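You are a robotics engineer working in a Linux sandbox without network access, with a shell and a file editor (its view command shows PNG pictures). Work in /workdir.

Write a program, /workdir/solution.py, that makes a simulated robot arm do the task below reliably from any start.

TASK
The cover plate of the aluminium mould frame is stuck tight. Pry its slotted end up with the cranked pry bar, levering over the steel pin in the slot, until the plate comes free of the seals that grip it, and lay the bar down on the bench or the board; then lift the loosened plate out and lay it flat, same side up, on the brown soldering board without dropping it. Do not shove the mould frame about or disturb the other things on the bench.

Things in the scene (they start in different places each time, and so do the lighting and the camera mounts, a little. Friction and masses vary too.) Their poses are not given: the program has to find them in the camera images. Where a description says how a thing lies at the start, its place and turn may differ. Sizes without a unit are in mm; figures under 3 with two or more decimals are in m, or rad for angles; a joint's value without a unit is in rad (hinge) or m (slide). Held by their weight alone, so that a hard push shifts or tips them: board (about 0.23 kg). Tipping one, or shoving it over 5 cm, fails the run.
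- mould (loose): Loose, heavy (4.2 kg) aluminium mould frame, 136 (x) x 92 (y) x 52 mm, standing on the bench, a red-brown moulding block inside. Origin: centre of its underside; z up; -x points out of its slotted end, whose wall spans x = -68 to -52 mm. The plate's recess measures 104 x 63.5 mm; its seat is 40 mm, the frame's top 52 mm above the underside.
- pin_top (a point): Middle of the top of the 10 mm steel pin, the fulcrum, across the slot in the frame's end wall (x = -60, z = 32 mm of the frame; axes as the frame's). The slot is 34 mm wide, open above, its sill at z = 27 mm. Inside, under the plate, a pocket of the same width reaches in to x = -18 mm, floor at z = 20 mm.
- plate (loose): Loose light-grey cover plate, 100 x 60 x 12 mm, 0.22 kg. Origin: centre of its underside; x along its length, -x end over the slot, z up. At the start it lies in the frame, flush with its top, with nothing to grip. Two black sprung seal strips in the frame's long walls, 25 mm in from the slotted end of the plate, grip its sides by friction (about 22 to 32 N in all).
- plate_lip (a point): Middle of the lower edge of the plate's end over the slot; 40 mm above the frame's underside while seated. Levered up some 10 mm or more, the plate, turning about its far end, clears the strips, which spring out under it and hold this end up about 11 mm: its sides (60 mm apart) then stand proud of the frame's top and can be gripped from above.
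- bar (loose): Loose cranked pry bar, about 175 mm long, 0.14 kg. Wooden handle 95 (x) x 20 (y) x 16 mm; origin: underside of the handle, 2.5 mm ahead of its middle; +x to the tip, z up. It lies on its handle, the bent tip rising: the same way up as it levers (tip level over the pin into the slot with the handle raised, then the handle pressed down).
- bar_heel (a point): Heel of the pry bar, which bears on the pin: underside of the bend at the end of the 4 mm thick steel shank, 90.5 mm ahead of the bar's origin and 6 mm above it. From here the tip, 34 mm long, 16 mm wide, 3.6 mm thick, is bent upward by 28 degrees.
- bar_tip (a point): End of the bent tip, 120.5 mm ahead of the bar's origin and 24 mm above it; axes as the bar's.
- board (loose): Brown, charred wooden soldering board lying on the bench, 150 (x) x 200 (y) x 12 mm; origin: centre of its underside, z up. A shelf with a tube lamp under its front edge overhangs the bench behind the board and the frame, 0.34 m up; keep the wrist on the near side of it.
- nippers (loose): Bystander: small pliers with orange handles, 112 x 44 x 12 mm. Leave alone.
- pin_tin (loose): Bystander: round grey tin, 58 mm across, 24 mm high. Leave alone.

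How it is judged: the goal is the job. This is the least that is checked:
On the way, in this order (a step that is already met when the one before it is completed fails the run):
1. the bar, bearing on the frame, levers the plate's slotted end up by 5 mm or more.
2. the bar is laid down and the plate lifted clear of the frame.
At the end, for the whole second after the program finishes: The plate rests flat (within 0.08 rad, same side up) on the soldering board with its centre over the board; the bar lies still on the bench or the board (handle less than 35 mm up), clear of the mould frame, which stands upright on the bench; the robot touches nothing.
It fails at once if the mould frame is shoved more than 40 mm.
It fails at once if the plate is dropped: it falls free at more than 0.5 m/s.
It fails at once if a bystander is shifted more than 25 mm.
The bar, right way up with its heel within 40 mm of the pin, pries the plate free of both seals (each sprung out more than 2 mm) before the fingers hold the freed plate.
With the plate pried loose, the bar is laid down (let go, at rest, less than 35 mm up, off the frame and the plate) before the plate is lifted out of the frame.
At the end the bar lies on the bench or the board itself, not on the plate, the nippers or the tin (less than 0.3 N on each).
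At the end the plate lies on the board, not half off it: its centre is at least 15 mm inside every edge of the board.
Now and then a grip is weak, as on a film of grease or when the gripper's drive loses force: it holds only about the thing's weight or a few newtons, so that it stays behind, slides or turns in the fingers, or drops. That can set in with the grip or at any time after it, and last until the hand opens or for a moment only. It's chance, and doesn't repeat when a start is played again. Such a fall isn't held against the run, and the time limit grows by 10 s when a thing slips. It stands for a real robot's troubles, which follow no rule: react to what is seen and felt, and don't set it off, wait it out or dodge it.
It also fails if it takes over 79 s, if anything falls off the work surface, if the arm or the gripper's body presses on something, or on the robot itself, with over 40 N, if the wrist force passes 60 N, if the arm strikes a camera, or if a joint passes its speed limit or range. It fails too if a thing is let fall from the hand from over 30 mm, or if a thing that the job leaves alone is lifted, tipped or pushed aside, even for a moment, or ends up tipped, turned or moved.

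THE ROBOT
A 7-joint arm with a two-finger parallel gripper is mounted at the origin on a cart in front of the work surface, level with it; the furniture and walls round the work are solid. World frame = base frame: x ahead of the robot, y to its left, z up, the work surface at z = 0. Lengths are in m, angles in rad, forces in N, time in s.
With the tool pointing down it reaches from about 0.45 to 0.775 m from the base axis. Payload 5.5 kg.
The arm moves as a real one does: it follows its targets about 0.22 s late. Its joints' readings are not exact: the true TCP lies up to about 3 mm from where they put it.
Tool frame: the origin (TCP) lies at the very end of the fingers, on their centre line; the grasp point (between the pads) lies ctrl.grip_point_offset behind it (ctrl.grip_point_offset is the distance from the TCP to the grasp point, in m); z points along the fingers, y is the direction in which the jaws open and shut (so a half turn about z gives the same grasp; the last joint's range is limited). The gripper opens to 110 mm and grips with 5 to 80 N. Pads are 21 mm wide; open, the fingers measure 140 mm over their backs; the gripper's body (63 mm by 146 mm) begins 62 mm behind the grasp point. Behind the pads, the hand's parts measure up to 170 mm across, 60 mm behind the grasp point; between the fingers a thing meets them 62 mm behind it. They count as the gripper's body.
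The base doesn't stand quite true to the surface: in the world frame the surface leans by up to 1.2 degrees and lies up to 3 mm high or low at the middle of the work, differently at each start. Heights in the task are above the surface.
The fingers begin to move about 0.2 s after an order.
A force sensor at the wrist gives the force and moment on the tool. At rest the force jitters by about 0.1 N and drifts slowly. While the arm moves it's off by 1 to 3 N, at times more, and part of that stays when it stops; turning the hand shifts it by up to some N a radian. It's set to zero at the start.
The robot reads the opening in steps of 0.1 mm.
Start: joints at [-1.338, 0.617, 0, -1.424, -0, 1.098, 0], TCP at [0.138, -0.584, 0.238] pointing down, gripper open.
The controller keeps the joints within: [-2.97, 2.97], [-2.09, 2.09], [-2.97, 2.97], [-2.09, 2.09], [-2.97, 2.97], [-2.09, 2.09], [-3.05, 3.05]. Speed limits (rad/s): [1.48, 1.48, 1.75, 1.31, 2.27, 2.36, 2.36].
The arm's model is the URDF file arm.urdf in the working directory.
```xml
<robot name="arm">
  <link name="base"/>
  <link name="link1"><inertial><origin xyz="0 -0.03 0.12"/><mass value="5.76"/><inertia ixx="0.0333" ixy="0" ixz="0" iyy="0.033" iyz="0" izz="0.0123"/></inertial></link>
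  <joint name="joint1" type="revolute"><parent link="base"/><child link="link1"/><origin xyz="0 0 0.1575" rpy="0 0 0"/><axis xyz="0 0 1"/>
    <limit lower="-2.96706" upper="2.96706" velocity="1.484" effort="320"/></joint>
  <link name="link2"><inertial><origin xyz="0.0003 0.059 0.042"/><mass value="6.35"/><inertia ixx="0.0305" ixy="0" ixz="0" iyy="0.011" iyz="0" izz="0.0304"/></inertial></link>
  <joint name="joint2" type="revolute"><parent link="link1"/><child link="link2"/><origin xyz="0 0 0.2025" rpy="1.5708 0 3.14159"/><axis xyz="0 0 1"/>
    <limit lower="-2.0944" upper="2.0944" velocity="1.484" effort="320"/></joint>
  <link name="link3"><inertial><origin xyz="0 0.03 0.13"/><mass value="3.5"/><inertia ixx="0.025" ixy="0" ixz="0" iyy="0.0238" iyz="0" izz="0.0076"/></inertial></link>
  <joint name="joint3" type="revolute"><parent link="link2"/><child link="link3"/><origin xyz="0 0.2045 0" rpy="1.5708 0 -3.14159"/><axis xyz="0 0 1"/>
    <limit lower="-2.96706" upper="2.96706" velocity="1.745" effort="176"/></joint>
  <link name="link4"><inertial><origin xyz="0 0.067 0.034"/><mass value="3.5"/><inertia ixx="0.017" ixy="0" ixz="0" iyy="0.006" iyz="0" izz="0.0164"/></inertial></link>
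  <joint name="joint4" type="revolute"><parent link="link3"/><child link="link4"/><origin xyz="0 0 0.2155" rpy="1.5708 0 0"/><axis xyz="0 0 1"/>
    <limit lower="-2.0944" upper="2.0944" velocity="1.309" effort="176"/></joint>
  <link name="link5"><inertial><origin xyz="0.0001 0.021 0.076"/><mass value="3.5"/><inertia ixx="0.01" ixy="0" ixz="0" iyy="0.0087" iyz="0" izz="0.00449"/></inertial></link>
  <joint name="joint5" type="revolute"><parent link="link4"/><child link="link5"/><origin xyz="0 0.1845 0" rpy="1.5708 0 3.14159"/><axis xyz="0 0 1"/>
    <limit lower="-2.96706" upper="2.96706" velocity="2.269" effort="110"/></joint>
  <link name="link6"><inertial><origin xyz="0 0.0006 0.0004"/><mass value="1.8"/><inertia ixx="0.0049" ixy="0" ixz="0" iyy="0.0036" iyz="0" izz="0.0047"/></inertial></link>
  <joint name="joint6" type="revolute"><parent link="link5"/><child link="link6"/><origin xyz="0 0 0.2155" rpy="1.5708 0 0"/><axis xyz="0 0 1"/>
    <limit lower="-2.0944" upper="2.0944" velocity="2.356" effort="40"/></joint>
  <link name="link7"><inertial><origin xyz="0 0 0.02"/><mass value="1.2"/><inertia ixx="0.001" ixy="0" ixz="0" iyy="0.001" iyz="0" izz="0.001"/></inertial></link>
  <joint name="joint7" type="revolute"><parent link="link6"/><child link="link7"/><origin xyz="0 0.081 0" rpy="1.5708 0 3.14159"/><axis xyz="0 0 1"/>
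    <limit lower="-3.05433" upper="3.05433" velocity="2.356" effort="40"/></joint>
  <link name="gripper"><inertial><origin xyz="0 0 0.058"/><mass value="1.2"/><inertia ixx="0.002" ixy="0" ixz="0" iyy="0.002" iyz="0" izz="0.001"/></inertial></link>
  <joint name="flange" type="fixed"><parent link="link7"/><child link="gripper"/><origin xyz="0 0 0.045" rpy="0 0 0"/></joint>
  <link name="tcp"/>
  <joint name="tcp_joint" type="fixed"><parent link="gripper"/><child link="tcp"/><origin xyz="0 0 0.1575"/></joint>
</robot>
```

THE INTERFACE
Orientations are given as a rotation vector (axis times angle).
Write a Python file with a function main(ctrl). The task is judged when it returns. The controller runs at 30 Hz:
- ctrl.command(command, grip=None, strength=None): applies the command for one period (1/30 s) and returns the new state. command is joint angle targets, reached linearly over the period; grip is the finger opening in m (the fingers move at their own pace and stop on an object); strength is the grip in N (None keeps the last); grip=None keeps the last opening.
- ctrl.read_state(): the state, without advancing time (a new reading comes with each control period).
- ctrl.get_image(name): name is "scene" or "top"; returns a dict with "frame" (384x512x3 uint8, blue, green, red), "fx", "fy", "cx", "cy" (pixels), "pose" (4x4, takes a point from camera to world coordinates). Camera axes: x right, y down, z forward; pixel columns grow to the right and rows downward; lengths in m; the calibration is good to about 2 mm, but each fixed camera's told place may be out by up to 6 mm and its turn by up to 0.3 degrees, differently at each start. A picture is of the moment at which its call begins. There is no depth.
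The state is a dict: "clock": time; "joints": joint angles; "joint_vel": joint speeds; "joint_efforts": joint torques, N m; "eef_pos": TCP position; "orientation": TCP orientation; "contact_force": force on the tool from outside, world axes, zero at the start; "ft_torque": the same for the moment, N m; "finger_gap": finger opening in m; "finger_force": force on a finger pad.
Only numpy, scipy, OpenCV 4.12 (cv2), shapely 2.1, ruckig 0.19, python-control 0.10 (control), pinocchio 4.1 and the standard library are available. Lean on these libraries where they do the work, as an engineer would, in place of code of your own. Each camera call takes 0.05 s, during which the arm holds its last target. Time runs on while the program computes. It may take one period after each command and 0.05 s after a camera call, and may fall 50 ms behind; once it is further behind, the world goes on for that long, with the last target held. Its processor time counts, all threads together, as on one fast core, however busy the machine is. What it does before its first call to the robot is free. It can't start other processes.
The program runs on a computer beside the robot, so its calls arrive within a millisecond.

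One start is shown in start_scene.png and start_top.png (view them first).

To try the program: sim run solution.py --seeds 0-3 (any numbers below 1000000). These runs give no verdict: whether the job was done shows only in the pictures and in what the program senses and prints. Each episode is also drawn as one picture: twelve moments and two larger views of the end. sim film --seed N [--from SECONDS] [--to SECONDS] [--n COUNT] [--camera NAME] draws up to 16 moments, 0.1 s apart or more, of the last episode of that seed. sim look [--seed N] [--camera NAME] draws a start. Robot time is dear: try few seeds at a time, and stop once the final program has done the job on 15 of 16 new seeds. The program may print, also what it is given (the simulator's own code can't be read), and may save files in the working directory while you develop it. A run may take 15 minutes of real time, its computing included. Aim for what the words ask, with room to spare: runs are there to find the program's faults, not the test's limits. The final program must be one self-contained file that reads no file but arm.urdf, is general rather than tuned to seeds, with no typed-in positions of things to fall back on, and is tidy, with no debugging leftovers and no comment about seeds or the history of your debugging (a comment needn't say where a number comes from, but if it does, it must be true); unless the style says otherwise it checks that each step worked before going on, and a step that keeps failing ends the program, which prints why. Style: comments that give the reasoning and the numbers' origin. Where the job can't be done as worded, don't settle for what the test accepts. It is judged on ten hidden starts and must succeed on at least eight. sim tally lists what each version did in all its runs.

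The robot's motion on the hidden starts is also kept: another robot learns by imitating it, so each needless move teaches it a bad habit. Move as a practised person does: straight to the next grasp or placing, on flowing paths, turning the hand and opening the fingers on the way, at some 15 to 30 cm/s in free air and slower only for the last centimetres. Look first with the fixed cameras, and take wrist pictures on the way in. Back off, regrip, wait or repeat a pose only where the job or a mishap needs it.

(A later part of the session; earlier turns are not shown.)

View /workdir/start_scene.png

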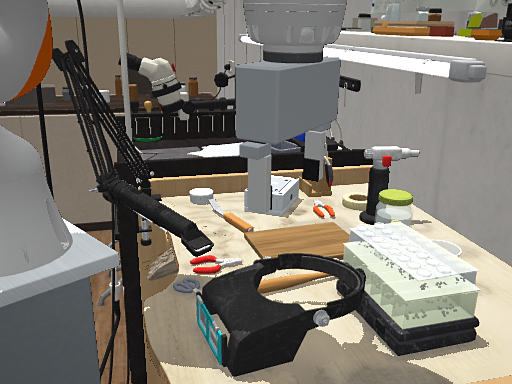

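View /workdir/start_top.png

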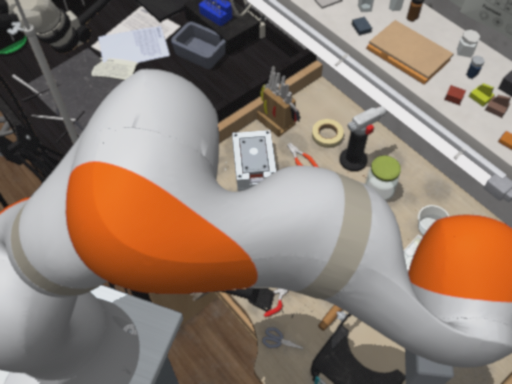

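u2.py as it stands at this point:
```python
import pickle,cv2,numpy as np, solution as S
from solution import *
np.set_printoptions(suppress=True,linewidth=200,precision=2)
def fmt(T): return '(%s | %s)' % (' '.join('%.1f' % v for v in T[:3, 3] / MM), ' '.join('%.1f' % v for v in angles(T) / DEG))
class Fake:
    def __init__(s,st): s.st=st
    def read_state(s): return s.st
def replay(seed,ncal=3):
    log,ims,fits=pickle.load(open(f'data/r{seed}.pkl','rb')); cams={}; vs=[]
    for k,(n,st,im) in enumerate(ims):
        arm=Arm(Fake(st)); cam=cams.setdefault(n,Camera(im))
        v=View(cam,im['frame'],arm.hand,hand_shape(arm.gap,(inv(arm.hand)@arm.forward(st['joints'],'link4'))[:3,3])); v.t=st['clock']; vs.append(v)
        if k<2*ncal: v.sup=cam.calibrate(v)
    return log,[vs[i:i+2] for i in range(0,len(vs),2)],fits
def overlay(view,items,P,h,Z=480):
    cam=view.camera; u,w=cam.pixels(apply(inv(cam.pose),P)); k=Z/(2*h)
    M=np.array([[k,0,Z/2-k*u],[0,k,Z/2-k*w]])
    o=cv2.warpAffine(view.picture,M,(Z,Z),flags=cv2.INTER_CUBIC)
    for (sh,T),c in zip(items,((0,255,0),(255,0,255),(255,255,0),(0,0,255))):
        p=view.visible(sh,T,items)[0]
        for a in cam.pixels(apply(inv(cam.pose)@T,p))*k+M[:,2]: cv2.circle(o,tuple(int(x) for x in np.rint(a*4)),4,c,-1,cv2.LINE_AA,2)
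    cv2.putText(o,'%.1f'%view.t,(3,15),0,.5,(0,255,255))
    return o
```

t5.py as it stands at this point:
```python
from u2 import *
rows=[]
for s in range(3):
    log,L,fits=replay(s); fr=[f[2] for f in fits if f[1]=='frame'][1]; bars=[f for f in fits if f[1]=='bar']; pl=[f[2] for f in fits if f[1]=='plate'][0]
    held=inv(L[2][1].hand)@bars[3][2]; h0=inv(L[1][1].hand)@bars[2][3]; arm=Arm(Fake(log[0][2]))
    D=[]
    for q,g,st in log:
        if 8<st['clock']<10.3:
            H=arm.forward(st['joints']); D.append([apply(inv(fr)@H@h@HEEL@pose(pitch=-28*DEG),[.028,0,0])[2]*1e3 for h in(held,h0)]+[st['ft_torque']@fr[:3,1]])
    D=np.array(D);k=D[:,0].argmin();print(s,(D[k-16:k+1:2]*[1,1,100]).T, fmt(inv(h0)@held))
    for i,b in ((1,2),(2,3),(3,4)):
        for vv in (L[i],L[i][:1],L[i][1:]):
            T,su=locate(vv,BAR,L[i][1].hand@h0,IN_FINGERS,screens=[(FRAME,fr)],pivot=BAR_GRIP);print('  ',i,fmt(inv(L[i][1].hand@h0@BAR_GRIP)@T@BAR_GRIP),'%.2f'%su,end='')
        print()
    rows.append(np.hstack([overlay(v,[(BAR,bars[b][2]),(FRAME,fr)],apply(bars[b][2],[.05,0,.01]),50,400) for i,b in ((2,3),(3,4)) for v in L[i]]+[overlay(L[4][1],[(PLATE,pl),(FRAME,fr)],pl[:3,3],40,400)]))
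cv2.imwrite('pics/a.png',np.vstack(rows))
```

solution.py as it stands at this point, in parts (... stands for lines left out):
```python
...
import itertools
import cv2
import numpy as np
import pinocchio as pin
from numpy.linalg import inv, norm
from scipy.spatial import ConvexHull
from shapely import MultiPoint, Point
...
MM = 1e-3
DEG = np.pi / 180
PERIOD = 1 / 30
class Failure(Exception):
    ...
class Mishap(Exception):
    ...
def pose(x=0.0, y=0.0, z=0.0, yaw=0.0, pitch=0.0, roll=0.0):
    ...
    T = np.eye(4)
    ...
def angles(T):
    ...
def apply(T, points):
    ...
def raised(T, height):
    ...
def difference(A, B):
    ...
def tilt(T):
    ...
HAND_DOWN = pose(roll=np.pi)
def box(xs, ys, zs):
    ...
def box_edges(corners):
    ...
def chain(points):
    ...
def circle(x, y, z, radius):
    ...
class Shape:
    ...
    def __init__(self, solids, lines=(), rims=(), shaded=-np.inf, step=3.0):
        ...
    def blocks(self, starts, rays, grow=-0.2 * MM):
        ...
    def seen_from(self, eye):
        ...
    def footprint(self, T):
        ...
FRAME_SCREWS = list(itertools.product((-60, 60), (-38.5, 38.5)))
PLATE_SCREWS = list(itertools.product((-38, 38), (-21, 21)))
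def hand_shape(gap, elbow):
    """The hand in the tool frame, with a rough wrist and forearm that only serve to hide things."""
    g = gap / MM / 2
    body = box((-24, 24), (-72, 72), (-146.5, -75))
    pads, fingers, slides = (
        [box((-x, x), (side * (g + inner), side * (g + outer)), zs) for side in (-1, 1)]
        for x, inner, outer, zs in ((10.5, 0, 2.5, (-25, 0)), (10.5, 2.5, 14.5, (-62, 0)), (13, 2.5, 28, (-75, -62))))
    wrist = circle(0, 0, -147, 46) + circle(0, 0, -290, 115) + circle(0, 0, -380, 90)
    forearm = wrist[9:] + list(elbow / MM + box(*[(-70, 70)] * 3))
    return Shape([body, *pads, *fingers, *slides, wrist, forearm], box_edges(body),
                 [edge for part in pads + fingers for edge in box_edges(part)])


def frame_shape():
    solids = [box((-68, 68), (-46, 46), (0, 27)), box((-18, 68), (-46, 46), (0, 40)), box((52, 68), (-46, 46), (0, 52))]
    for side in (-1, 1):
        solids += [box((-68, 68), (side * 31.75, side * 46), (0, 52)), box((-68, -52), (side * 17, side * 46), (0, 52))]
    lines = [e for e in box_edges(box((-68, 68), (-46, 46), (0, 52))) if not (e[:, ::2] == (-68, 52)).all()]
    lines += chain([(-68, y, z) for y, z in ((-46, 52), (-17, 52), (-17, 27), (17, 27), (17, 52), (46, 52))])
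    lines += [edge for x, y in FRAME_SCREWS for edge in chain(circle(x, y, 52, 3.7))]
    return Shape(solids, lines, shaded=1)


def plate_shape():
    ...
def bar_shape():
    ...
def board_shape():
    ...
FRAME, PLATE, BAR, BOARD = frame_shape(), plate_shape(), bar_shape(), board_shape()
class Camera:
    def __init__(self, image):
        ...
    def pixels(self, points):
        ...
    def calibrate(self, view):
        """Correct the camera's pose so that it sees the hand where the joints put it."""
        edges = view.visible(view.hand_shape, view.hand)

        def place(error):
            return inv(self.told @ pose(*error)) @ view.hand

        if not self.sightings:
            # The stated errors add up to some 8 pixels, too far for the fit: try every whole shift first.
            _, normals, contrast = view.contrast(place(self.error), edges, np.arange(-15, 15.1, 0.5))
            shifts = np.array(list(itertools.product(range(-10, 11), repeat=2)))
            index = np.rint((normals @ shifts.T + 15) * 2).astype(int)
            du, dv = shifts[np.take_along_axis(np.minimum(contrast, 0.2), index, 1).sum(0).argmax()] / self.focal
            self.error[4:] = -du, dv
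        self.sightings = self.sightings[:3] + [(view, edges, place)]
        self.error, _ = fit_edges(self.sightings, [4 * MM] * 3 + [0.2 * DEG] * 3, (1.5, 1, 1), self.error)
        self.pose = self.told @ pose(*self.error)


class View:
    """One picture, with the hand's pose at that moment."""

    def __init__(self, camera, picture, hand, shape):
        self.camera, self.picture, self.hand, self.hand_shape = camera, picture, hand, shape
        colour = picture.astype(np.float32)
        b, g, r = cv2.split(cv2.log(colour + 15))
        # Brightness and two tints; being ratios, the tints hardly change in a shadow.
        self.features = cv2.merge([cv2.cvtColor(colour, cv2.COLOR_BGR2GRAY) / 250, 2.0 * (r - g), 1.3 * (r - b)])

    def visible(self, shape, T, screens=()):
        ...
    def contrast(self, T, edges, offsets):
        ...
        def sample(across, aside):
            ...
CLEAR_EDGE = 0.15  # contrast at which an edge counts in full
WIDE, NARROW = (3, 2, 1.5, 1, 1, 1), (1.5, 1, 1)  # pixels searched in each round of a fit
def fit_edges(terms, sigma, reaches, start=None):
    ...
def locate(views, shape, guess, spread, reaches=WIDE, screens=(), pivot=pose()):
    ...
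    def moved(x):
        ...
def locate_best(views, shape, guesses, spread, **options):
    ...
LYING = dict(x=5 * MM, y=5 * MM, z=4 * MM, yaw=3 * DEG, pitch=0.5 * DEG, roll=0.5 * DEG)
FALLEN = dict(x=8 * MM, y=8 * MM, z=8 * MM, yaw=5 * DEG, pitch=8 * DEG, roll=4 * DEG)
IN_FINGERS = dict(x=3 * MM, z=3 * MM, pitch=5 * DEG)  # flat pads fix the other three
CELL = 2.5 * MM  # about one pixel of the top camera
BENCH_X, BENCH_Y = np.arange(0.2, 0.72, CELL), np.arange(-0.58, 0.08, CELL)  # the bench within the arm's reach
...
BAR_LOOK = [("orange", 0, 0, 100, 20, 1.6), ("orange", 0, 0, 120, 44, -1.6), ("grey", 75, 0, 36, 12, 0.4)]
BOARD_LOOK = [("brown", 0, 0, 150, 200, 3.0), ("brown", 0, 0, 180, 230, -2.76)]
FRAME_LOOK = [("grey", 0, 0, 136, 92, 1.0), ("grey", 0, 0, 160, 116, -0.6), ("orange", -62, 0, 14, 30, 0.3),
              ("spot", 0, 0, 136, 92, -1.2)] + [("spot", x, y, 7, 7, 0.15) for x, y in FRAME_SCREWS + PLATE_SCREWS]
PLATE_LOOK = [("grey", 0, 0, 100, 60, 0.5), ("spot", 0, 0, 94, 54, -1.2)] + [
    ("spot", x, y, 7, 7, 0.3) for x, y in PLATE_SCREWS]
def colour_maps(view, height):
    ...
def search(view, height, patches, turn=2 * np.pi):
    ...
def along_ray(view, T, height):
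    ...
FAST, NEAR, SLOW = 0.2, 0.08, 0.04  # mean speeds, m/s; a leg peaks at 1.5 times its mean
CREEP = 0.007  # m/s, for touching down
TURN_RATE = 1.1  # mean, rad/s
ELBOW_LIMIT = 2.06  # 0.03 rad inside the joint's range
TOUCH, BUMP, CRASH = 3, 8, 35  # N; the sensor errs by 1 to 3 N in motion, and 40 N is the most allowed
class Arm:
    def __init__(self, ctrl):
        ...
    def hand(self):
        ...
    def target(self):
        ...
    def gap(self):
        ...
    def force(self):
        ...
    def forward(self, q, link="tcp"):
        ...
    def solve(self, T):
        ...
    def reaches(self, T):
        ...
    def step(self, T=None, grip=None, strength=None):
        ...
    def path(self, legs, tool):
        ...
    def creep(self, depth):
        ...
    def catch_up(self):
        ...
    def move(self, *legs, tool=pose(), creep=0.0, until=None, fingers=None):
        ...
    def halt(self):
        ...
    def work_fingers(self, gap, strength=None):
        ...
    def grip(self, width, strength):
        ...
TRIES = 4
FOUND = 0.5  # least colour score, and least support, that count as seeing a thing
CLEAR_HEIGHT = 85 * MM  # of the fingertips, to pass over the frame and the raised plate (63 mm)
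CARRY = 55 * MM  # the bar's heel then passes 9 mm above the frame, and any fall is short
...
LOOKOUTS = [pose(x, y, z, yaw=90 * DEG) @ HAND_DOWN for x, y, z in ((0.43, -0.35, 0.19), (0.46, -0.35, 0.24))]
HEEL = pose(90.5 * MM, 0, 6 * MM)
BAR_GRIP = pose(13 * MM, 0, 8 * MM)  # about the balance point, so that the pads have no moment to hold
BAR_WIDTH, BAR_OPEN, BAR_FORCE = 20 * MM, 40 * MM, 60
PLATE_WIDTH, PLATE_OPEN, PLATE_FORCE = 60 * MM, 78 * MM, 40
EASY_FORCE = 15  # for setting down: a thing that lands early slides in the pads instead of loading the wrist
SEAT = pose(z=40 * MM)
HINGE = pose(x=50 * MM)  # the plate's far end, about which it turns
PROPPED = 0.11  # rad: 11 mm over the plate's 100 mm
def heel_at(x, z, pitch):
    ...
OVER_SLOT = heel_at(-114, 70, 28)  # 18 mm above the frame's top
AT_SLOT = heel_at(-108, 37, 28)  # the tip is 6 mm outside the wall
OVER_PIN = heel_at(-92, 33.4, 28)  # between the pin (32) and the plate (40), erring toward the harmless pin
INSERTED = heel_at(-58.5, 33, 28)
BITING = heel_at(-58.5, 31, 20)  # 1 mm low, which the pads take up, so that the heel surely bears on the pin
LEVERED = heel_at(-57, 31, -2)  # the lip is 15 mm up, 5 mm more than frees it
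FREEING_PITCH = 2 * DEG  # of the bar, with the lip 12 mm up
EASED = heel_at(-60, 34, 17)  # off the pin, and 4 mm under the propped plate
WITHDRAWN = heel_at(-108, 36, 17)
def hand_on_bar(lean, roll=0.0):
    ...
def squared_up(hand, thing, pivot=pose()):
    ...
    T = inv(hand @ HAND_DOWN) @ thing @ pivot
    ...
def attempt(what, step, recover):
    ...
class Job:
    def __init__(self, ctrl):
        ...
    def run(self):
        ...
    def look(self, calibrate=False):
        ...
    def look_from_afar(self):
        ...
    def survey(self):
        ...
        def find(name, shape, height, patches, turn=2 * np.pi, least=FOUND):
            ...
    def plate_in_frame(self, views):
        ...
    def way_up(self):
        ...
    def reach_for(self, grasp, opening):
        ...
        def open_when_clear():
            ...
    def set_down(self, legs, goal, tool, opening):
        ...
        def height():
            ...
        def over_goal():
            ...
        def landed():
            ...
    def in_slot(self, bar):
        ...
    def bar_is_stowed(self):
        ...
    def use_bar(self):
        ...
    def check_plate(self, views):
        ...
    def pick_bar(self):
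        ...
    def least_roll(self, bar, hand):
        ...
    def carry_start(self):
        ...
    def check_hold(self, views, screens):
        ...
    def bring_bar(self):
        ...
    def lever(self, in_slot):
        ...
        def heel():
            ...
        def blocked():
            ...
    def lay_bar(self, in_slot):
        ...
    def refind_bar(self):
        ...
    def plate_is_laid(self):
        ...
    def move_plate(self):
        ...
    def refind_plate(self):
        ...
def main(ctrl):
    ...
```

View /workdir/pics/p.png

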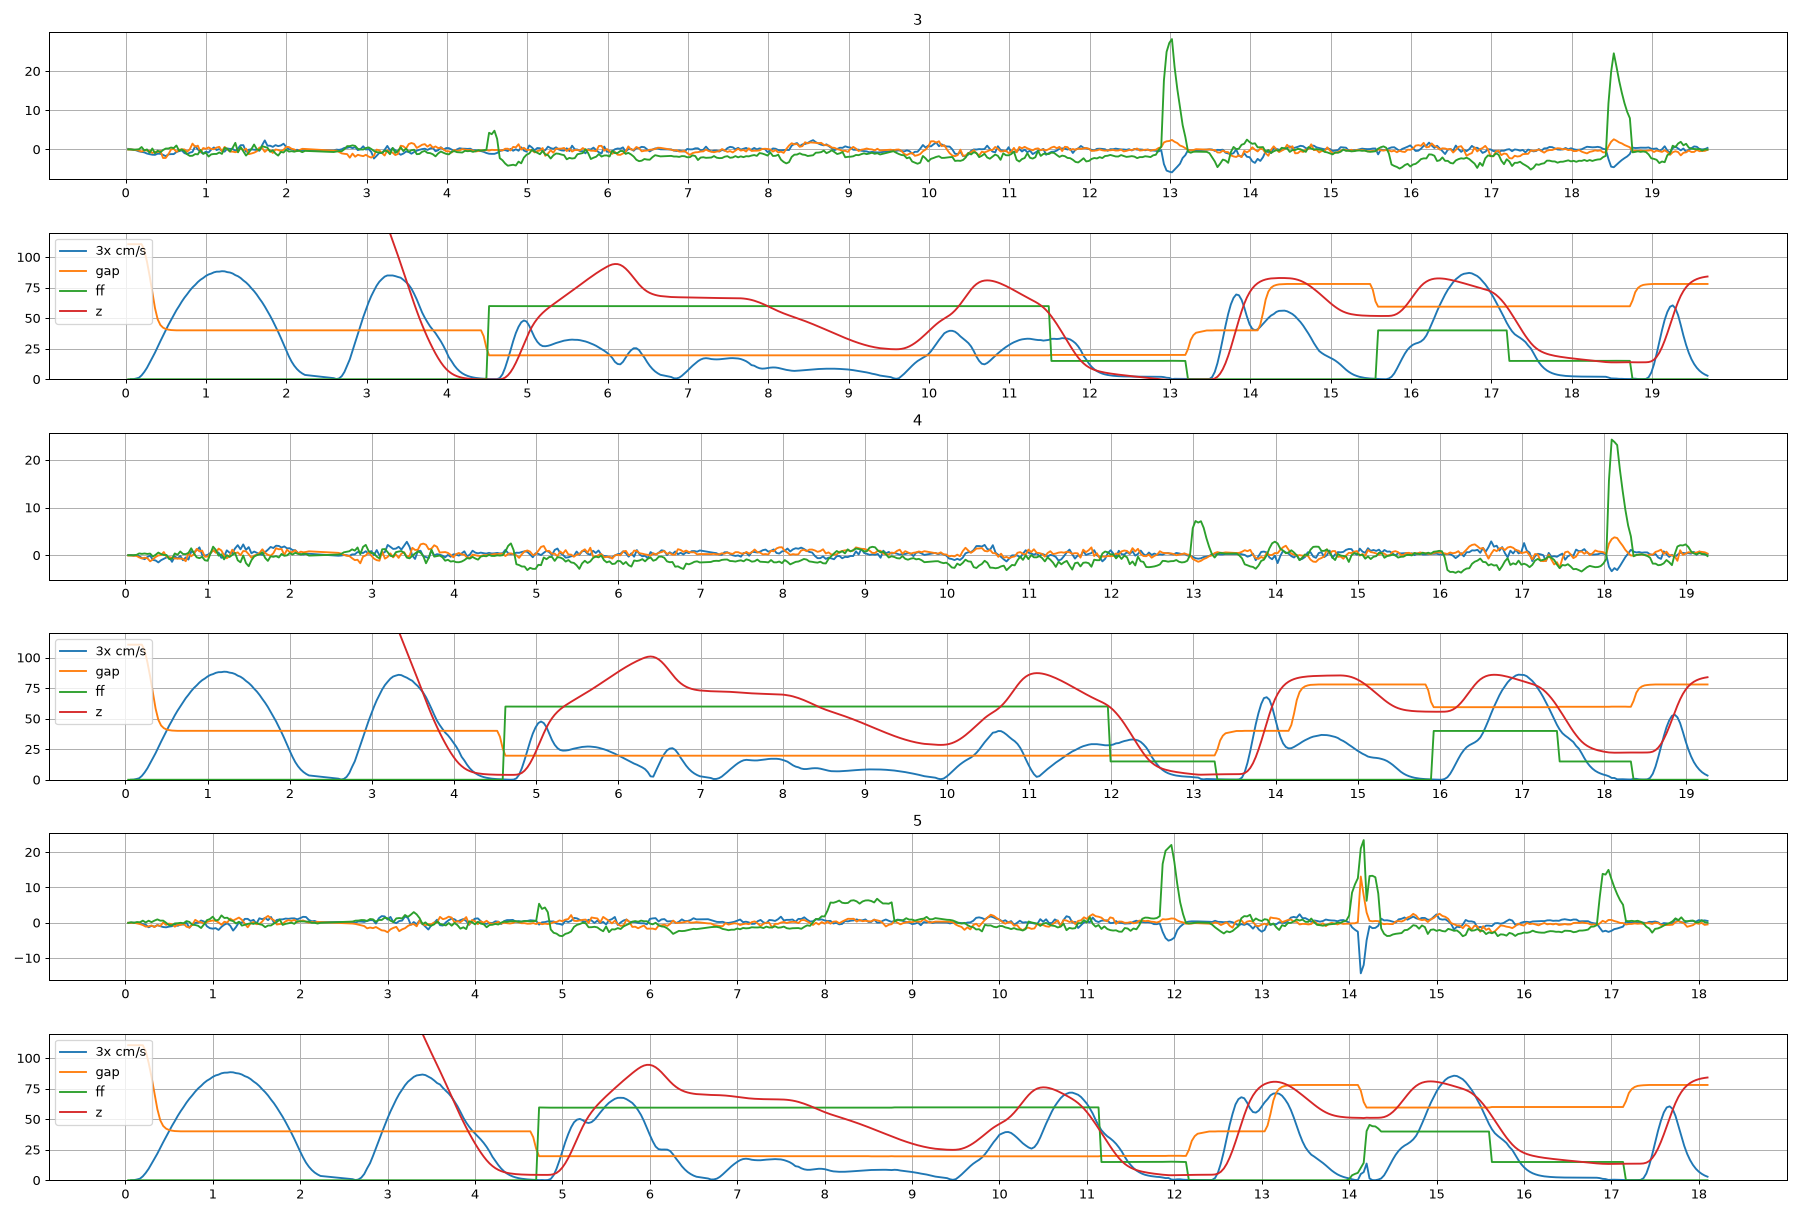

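```bash
cd /workdir; cat > t6.py <<'E'
from u2 import *
A=[];B=[]
for s in range(9):
    log,L,fits=replay(s); fr=[f[2] for f in fits if f[1]=='frame'][1]; out=[];sh=[]
    if s<3: L=L[:1]+L[2:]
    for vs in L:
        for v in vs: c=v.camera; c.sightings=[]; c.error=np.zeros(6); c.pose=c.told; c.calibrate(v)
        T,su=locate(L[0],FRAME,fr,LYING); out.append(apply(T,[-.03,0,.045])*1e3-[0,0,45])
        sh.append(np.concatenate([v.camera.pixels(apply(inv(v.camera.pose),fr[:3,3])) for v in vs]))
    out=np.array(out); print(s,out[:,2].round(1),out[:,2].mean().round(1),'used',(apply(fr,[-.03,0,0])[2]*1e3).round(1)); A.append(out-out.mean(0)); B.append(sh-np.mean(sh,0))
print(np.mean(A,0),np.std(A,0),np.mean(B,0),np.std(B,0),sep='\n')
rows=[]
for s in (5,3):
    log,L,fits=replay(s,2); fr=[f[2] for f in fits if f[1]=='frame'][1]
    rows.append(np.hstack([overlay(v,[(FRAME,fr),(v.hand_shape,v.hand)],apply(fr,[-.04*i,0,.03+.03*i]),40+20*i) for i in (0,1) for v in L[i]]))
cv2.imwrite('pics/a.png',np.vstack(rows))
E
python3 t6.py
```

View /workdir/pics/a.png

```text
0 [ 1.2  2.5  1.   0.1 -2. ] 0.6 used 1.3
1 [-2.5 -1.2 -2.7 -2.4 -3.4] -2.4 used -1.9
2 [-0.9  0.1 -1.2 -1.3 -0.8] -0.8 used -0.8
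3 [-4.5 -2.4 -3.5 -3.7 -3.7] -3.6 used -2.1
4 [-0.   1.8  1.1  0.8  1.1] 1.0 used 2.4
5 [-2.3 -4.3 -1.2 -1.8 -0.4] -2.0 used -3.0
6 [-0.8  0.9  0.6 -0.3 -0.2] 0.0 used 0.5
7 [0.4 1.5 1.  0.1 0.3] 0.6 used 2.0
8 [-2.2 -1.7 -2.3 -2.5 -2.6] -2.3 used -1.7
[[-0.41 -0.27 -0.32]
 [ 0.36 -0.6   0.67]
 [-0.83 -0.47  0.18]
 [ 0.38  0.23 -0.22]
 [ 0.5   1.11 -0.31]]
[[0.73 0.52 0.52]
 [1.05 0.79 1.1 ]
 [0.56 0.52 0.38]
 [0.69 0.62 0.23]
 [1.73 1.68 1.02]]
[[ 0.16 -0.52 -0.08 -0.14]
 [-0.23  0.   -0.22  0.25]
 [ 0.05 -0.54  0.09 -0.05]
 [ 0.14 -0.1  -0.05 -0.07]
 [-0.11  1.16  0.25  0.01]]
[[0.17 0.73 0.12 0.14]
 [0.16 0.62 0.08 0.3 ]
 [0.2  0.67 0.12 0.11]
 [0.27 0.79 0.16 0.15]
 [0.6  2.71 0.13 0.19]]
```

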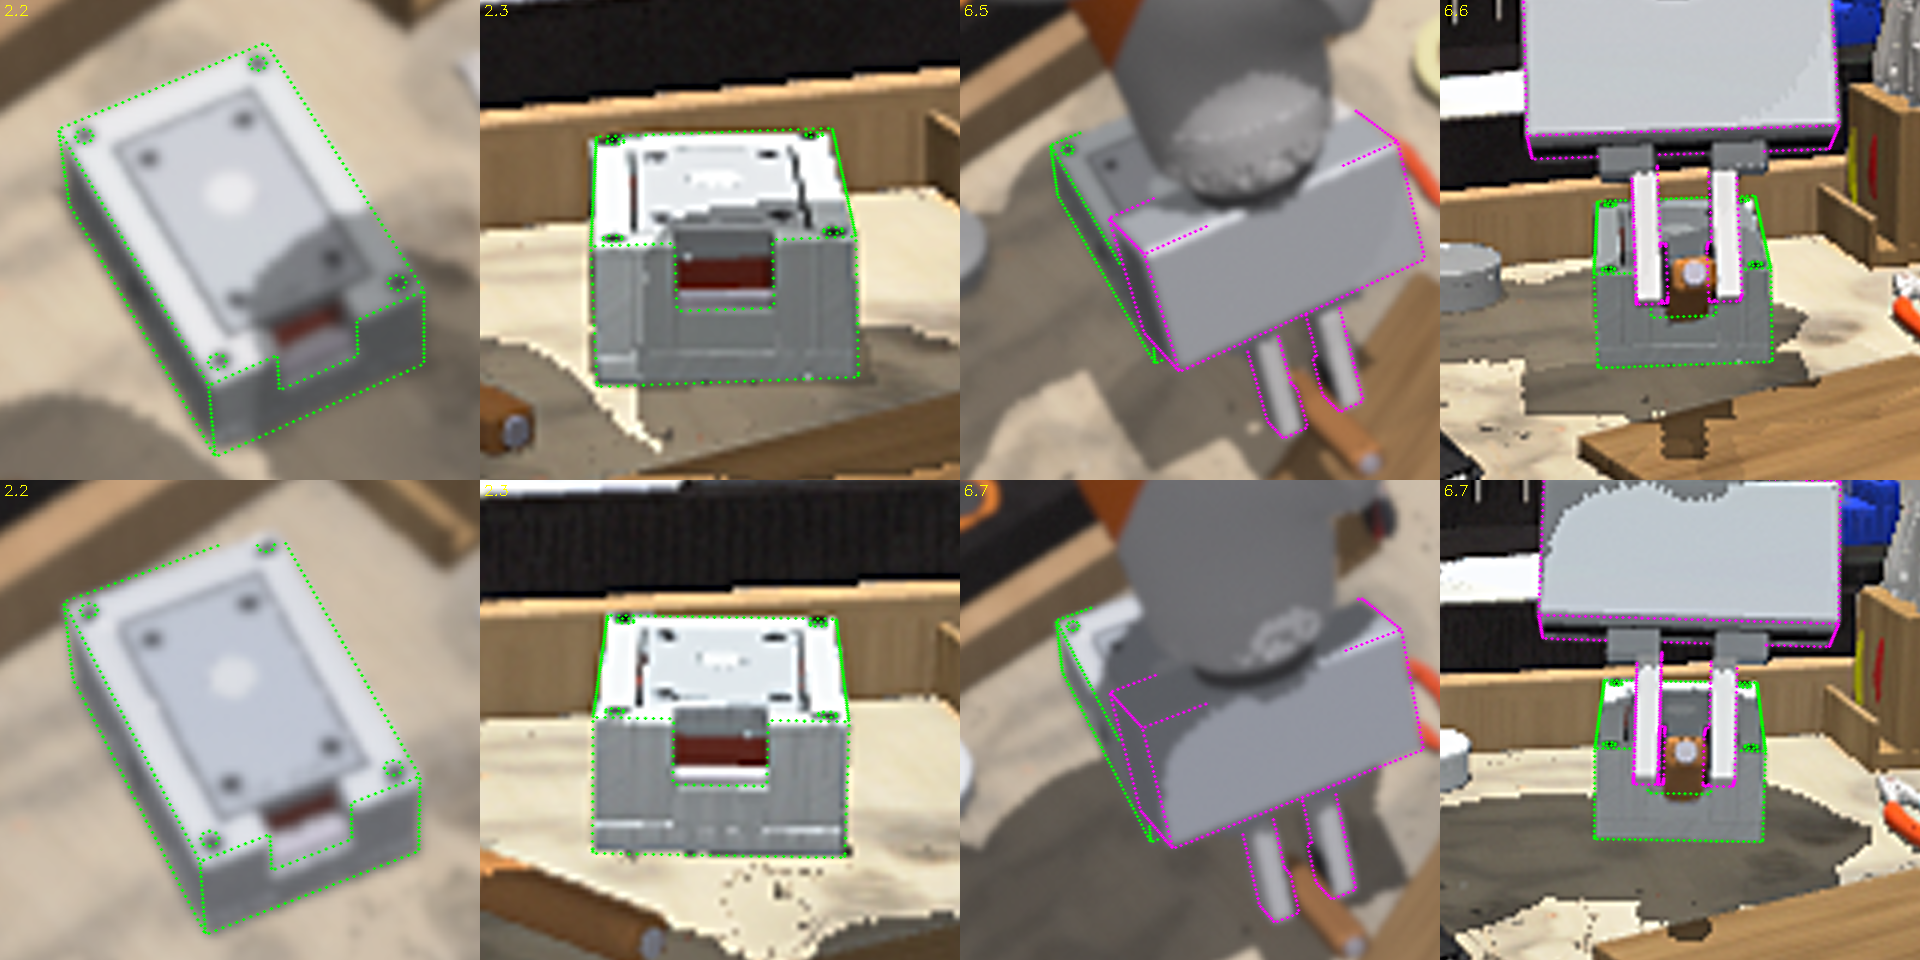

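```bash
cd /workdir; cat > t7.py <<'E'
from u2 import *
import u2
D=dict(BX=24.5,BY=72.5,Z0=-74.5,Z1=-147,C=2,FX=10.5,FT=14.5,PT=2.5,SX=13,SI=2.5,SO=28,SZ=-62,FZ=0)
def mk(gap,elbow,BX,BY,Z0,Z1,C,FX,FT,PT,SX,SI,SO,SZ,FZ):
    g = gap / MM / 2
    lim=np.array([(-BX,BX),(-BY,BY),(Z1,Z0)],float)
    slabs=[box(*(lim+np.outer(np.arange(3)!=k,(C,-C)))) for k in range(3)]
    rims=[e for k,b in enumerate(slabs) for e in box_edges(b) if e[0,k]==e[1,k]]
    parts=[box((-x, x), (side * (g + inner), side * (g + outer)), zs) for side in (-1, 1)
        for x, inner, outer, zs in ((FX, 0, PT, (-25, FZ)), (FX, PT, FT, (SZ, FZ)), (SX, SI, SO, (Z0, SZ)))]
    wrist = circle(0, 0, -147, 46) + circle(0, 0, -290, 115) + circle(0, 0, -380, 90)
    forearm = wrist[9:] + list(elbow / MM + box(*[(-70, 70)] * 3))
    s=Shape([np.vstack(slabs),*parts,wrist,forearm],rims=rims+[e for p in parts for e in box_edges(p)]); s.args=(gap,elbow); return s
u2.hand_shape=lambda g,e: mk(g,e,**D)
for it in range(2):
    V=[]
    for s in range(9):
        log,L,fits=replay(s,4)
        for vs in L[:4]:
            for v in vs:
                import copy; c=v.camera=copy.copy(v.camera); c.sightings=[(v,(np.zeros((0,3)),)*3,None)]; c.calibrate(v); V.append(v)
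    for k in D:
        ds=np.arange(-1.5,1.6,.5)*(2 if k[0]=='S' and it==0 else 1); ds=ds[ds+D[k]>0] if k in('C','PT') else ds; sc=[]
        for d in ds:
            t=[]
            for i,x in enumerate(V):
                if i%2==0: sh=mk(*x.hand_shape.args,**{**D,k:D[k]+d})
                x.hand_shape=sh
                t.append(np.sqrt(x.contrast(inv(x.camera.pose)@x.hand,x.visible(sh,x.hand),np.array([-.3,0,.3]))[2]).mean())
            sc.append((np.mean(t[::2]),np.mean(t[1::2])))
        sc=np.array(sc); print(k,D[k]+ds[sc.argmax(0)],end='; ')
        if k!='FZ': D[k]=float(D[k]+ds[sc.sum(1).argmax()])
    print(D)
E
time OMP_NUM_THREADS=1 python3 t7.py
```

```text
BX [24.  24.5]; BY [72.5 73. ]; Z0 [-74.  -74.5]; Z1 [-146. -147.]; C [2.5 2. ]; FX [10.5 10. ]; FT [15.  14.5]; PT [1.5 2.5]; SX [11. 11.]; SI [2.5 3.5]; SO [30. 30.]; SZ [-61. -61.]; FZ [-1.  -0.5]; {'BX': 24.0, 'BY': 73.0, 'Z0': -74.5, 'Z1': -147.0, 'C': 2.0, 'FX': 10.0, 'FT': 14.5, 'PT': 2.5, 'SX': 11.0, 'SI': 3.5, 'SO': 30.0, 'SZ': -61.0, 'FZ': 0}
BX [23.5 24. ]; BY [73. 73.]; Z0 [-74.  -74.5]; Z1 [-146. -147.]; C [2.5 2. ]; FX [10.5 10. ]; FT [15.  14.5]; PT [2. 3.]; SX [ 9.5 10. ]; SI [2.5 3. ]; SO [29.  29.5]; SZ [-61.5 -61. ]; FZ [-1.5  0. ]; {'BX': 24.0, 'BY': 73.0, 'Z0': -74.5, 'Z1': -147.0, 'C': 2.0, 'FX': 10.0, 'FT': 14.5, 'PT': 2.5, 'SX': 10.0, 'SI': 3.0, 'SO': 29.5, 'SZ': -61.0, 'FZ': 0}

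real	1m9.174s
user	1m8.308s
sys	0m0.645s
```

```bash
cd /workdir; cat > ed.py <<'E'
s=open('solution.py').read()
def rep(a,b):
    global s
    assert s.count(a)==1,(s.count(a),a); s=s.replace(a,b)
def between(a,b,new):
    global s
    i=s.index(a); j=s.index(b,i); s=s[:i]+new+s[j:]
def save(): open('solution.py','w').write(s)
E
python3 - <<'E'
from ed import *
between("    body = box((-24, 24)","    wrist = circle",'''    sides = np.array([(-24, 24), (-73, 73), (-147, -74.5)])
    # The body is chamfered by 2 mm: three boxes, each of full size along one axis, give its corners.
    body = [box(*(sides + np.outer(np.arange(3) != axis, (2, -2)))) for axis in range(3)]
    rims = [edge for axis in range(3) for edge in box_edges(body[axis]) if edge[0, axis] == edge[1, axis]]
    jaws = [box((-10.3, 10.3), (side * (g + inner), side * (g + outer)), zs) for side in (-1, 1)  # pad, finger, slide
            for inner, outer, zs in ((0, 2.5, (-25, 0)), (2.5, 14.5, (-61, 0)), (2.5, 30, (-74.5, -61)))]
''')
between("    return Shape([body, *pads","\n\ndef frame_shape",'''    return Shape([np.vstack(body), *jaws, wrist, forearm], rims=rims + [edge for part in jaws for edge in box_edges(part)])
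''')
between("        edges = view.visible(view.hand_shape","\n\nclass View",'''        self.sightings = self.sightings[:3] + [
            (view, view.visible(view.hand_shape, view.hand), lambda error: inv(self.told @ pose(*error)) @ view.hand)]
        if len(self.sightings) <= 2:
            # The stated errors add up to some 8 pixels, too far for the fit: try every whole shift first.
            shifts = np.array(list(itertools.product(range(-10, 11), repeat=2)))
            votes = 0
            for seen, edges, place in self.sightings:
                _, normals, contrast = seen.contrast(place(self.error), edges, np.arange(-15, 15.1, 0.5))
                index = np.rint((normals @ shifts.T + 15) * 2).astype(int)
                votes += np.take_along_axis(np.sqrt(np.minimum(contrast, 2 * CLEAR_EDGE)), index, 1).sum(0)
            du, dv = shifts[votes.argmax()] / self.focal
            self.error[4:] += -du, dv
        self.error, _ = fit_edges(self.sightings, [4 * MM] * 3 + [0.2 * DEG] * 3, NARROW, self.error)
        self.pose = self.told @ pose(*self.error)
''')
save()
E
sed -i 's/^rows=\[\]/exit()/' t6.py; python3 t6.py; cat > t8.py <<'E'
from u2 import *
truth={0:2.4,1:-1.9,2:-1.3,5:-.7}
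for s in range(9):
    o=[]
    for n in (1,2,4):
        log,L,fits=replay(s,n+(s<3 and n>1)); fr=[f[2] for f in fits if f[1]=='frame'][0]
        F=locate(L[0],FRAME,fr,LYING)[0];B=locate(L[0],BAR,[f[2] for f in fits if f[1]=='bar'][0],LYING)[0];b0=[f[2] for f in fits if f[1]=='board'][0]
        D=locate(L[0],BOARD,b0,LYING)[0]; g=F@pose(yaw=angles(inv(F)@b0)[0]); g[:3,3]=b0[:3,3]
        D2=locate(L[0],BOARD,g,dict(x=.003,y=.003,z=.003,yaw=.03))[0]
        print(s,n,'frame',fmt(F),'bar z %.1f pitch %.1f (frame says %.1f %.1f)'%(B[2,3]*1e3,angles(B)[1]/DEG,(B[2,3]-(inv(F)@B)[2,3])*1e3,(angles(B)[1]-angles(inv(F)@B)[1])/DEG),'board z %.1f %.1f frame says %.1f'%(D[2,3]*1e3,D2[2,3]*1e3,(D[2,3]-(inv(F)@D)[2,3])*1e3))
    h={0:3.7,1:3.5,2:.5,3:-.3,4:4.3,5:-.6,6:2.3,7:.6,8:3.6}[s]
    print('    truth frame',truth.get(s),'board %.1f'%(b0[2,3]*1e3+h))
E
python3 t8.py
```

```text
0 [1.2 1.4 0.9 0.7 0.8] 1.0 used 1.3
1 [-2.1 -1.8 -2.6 -2.5 -3.4] -2.5 used -1.9
2 [-0.4 -0.5 -0.9 -1.2 -1.2] -0.9 used -0.8
3 [-4.3 -2.6 -4.  -3.5 -3.9] -3.6 used -2.1
4 [0.4 1.3 1.3 1.1 1.1] 1.0 used 2.4
5 [-2.  -4.2 -1.7 -1.5 -2.2] -2.3 used -3.0
6 [-0.5  0.4  0.2 -0.1 -0.5] -0.1 used 0.5
7 [0.7 0.9 0.5 0.5 0.3] 0.6 used 2.0
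8 [-1.8 -2.8 -2.3 -2.1 -2.7] -2.3 used -1.7
[[-0.59 -0.44  0.03]
 [ 0.84 -0.31  0.14]
 [-0.35 -0.18  0.06]
 [ 0.01  0.11  0.06]
 [ 0.09  0.83 -0.29]]
[[0.38 0.27 0.43]
 [0.7  0.45 0.81]
 [0.4  0.39 0.27]
 [0.45 0.5  0.33]
 [0.63 0.64 0.28]]
[[ 0.01 -0.33 -0.   -0.04]
 [-0.28  0.31 -0.27  0.08]
 [ 0.05 -0.17  0.03 -0.03]
 [ 0.04 -0.02  0.01  0.03]
 [ 0.18  0.22  0.23 -0.04]]
[[0.18 0.2  0.15 0.13]
 [0.12 0.23 0.07 0.25]
 [0.1  0.21 0.1  0.09]
 [0.15 0.29 0.14 0.15]
 [0.35 0.63 0.1  0.08]]
0 1 frame (538.1 -204.5 1.3 | 61.0 -0.2 -0.4) bar z 2.7 pitch -0.3 (frame says 0.2 0.1) board z -1.2 -1.0 frame says 0.6
0 2 frame (540.6 -203.7 0.8 | 61.1 -0.3 -0.5) bar z 1.9 pitch -0.3 (frame says -0.6 0.0) board z -1.1 -1.4 frame says -0.4
0 4 frame (540.4 -203.6 0.8 | 61.1 -0.3 -0.5) bar z 2.0 pitch -0.4 (frame says -0.7 0.0) board z -1.0 -1.4 frame says -0.4
    truth frame 2.4 board 2.6
1 1 frame (516.8 -141.2 -2.3 | 69.7 0.3 0.5) bar z 0.7 pitch -0.1 (frame says -0.8 0.1) board z -3.0 -3.1 frame says -0.7
1 2 frame (518.1 -141.6 -2.5 | 69.6 0.4 0.4) bar z 0.3 pitch -0.0 (frame says -1.0 0.2) board z -3.0 -2.9 frame says -0.5
1 4 frame (518.0 -141.7 -2.5 | 69.6 0.5 0.4) bar z 0.2 pitch -0.0 (frame says -0.9 0.3) board z -3.0 -2.9 frame says -0.4
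    truth frame -1.9 board 0.2
2 1 frame (501.7 -186.9 -0.4 | 14.3 -0.2 0.8) bar z 2.3 pitch -0.2 (frame says -0.3 -0.8) board z -4.1 -4.8 frame says -3.3
2 2 frame (502.7 -187.5 -1.1 | 14.3 -0.2 0.7) bar z 0.3 pitch -0.2 (frame says -1.1 -0.7) board z -4.7 -5.6 frame says -3.7
2 4 frame (502.8 -187.5 -1.2 | 14.3 -0.2 0.7) bar z 0.2 pitch -0.2 (frame says -1.3 -0.7) board z -4.7 -5.6 frame says -3.7
    truth frame -1.3 board -3.5
3 1 frame (531.2 -158.3 -3.6 | 45.4 -0.5 -0.8) bar z -3.7 pitch -0.6 (frame says -5.7 0.3) board z -5.6 -6.1 frame says -4.4
3 2 frame (532.4 -158.3 -2.2 | 45.1 -0.4 -1.1) bar z -3.6 pitch -0.5 (frame says -4.3 0.6) board z -5.5 -5.4 frame says -2.2
3 4 frame (532.2 -157.6 -2.6 | 45.0 -0.5 -1.0) bar z -4.6 pitch -0.4 (frame says -4.9 0.4) board z -5.9 -6.1 frame says -3.2
    truth frame None board -5.5
4 1 frame (514.8 -165.2 -0.3 | 18.7 1.0 0.0) bar z 1.6 pitch 0.6 (frame says 1.8 0.3) board z -1.4 -0.5 frame says 2.3
4 2 frame (514.5 -165.9 1.1 | 18.7 1.0 0.0) bar z 2.5 pitch 0.5 (frame says 3.2 0.3) board z -0.5 0.5 frame says 3.7
4 4 frame (514.4 -165.4 0.9 | 18.8 1.0 0.0) bar z 3.0 pitch 0.5 (frame says 2.9 0.3) board z -0.2 0.8 frame says 3.5
    truth frame None board 2.6
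5 1 frame (510.0 -178.9 -1.8 | 45.6 -0.4 -0.2) bar z -1.0 pitch -0.3 (frame says -2.8 -0.2) board z -5.7 -5.6 frame says -2.9
5 2 frame (511.8 -178.8 -2.0 | 45.4 -0.4 -0.2) bar z -1.7 pitch -0.2 (frame says -3.0 -0.2) board z -5.6 -5.6 frame says -3.1
5 4 frame (510.4 -178.8 -1.5 | 45.8 -0.5 -0.3) bar z -0.4 pitch -0.4 (frame says -2.7 -0.2) board z -5.1 -4.9 frame says -2.8
    truth frame -0.7 board -6.4
6 1 frame (551.0 -176.8 -0.9 | 55.2 0.5 0.2) bar z 2.5 pitch -0.4 (frame says 0.5 0.2) board z 0.0 -0.2 frame says 1.2
6 2 frame (551.5 -177.3 -0.0 | 55.2 0.5 0.1) bar z 2.7 pitch -0.3 (frame says 1.2 0.2) board z 0.4 0.5 frame says 2.1
6 4 frame (551.2 -176.9 -0.0 | 55.1 0.5 0.2) bar z 2.8 pitch -0.4 (frame says 1.4 0.1) board z 0.4 0.4 frame says 2.0
    truth frame None board 1.6
7 1 frame (535.0 -143.5 1.1 | 39.0 -0.7 0.2) bar z 1.3 pitch -0.7 (frame says -0.5 -0.6) board z -4.3 -4.7 frame says -2.4
7 2 frame (536.0 -143.9 1.9 | 38.8 -0.7 0.2) bar z 1.1 pitch -0.6 (frame says 0.2 -0.6) board z -4.3 -4.7 frame says -1.7
7 4 frame (535.6 -143.9 1.5 | 38.8 -0.7 0.1) bar z 0.7 pitch -0.7 (frame says -0.3 -0.6) board z -4.1 -4.8 frame says -2.1
    truth frame None board -3.2
8 1 frame (504.5 -183.6 -2.0 | 53.6 0.3 -0.4) bar z 2.2 pitch -0.0 (frame says -2.0 0.5) board z -1.1 -2.0 frame says -0.4
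8 2 frame (506.6 -182.8 -2.7 | 53.4 0.2 -0.5) bar z -0.5 pitch 0.2 (frame says -3.1 0.5) board z -2.3 -2.7 frame says -1.2
8 4 frame (505.9 -182.6 -2.6 | 53.5 0.3 -0.5) bar z -0.5 pitch 0.2 (frame says -3.0 0.5) board z -2.4 -2.9 frame says -1.2
    truth frame None board 1.5
```

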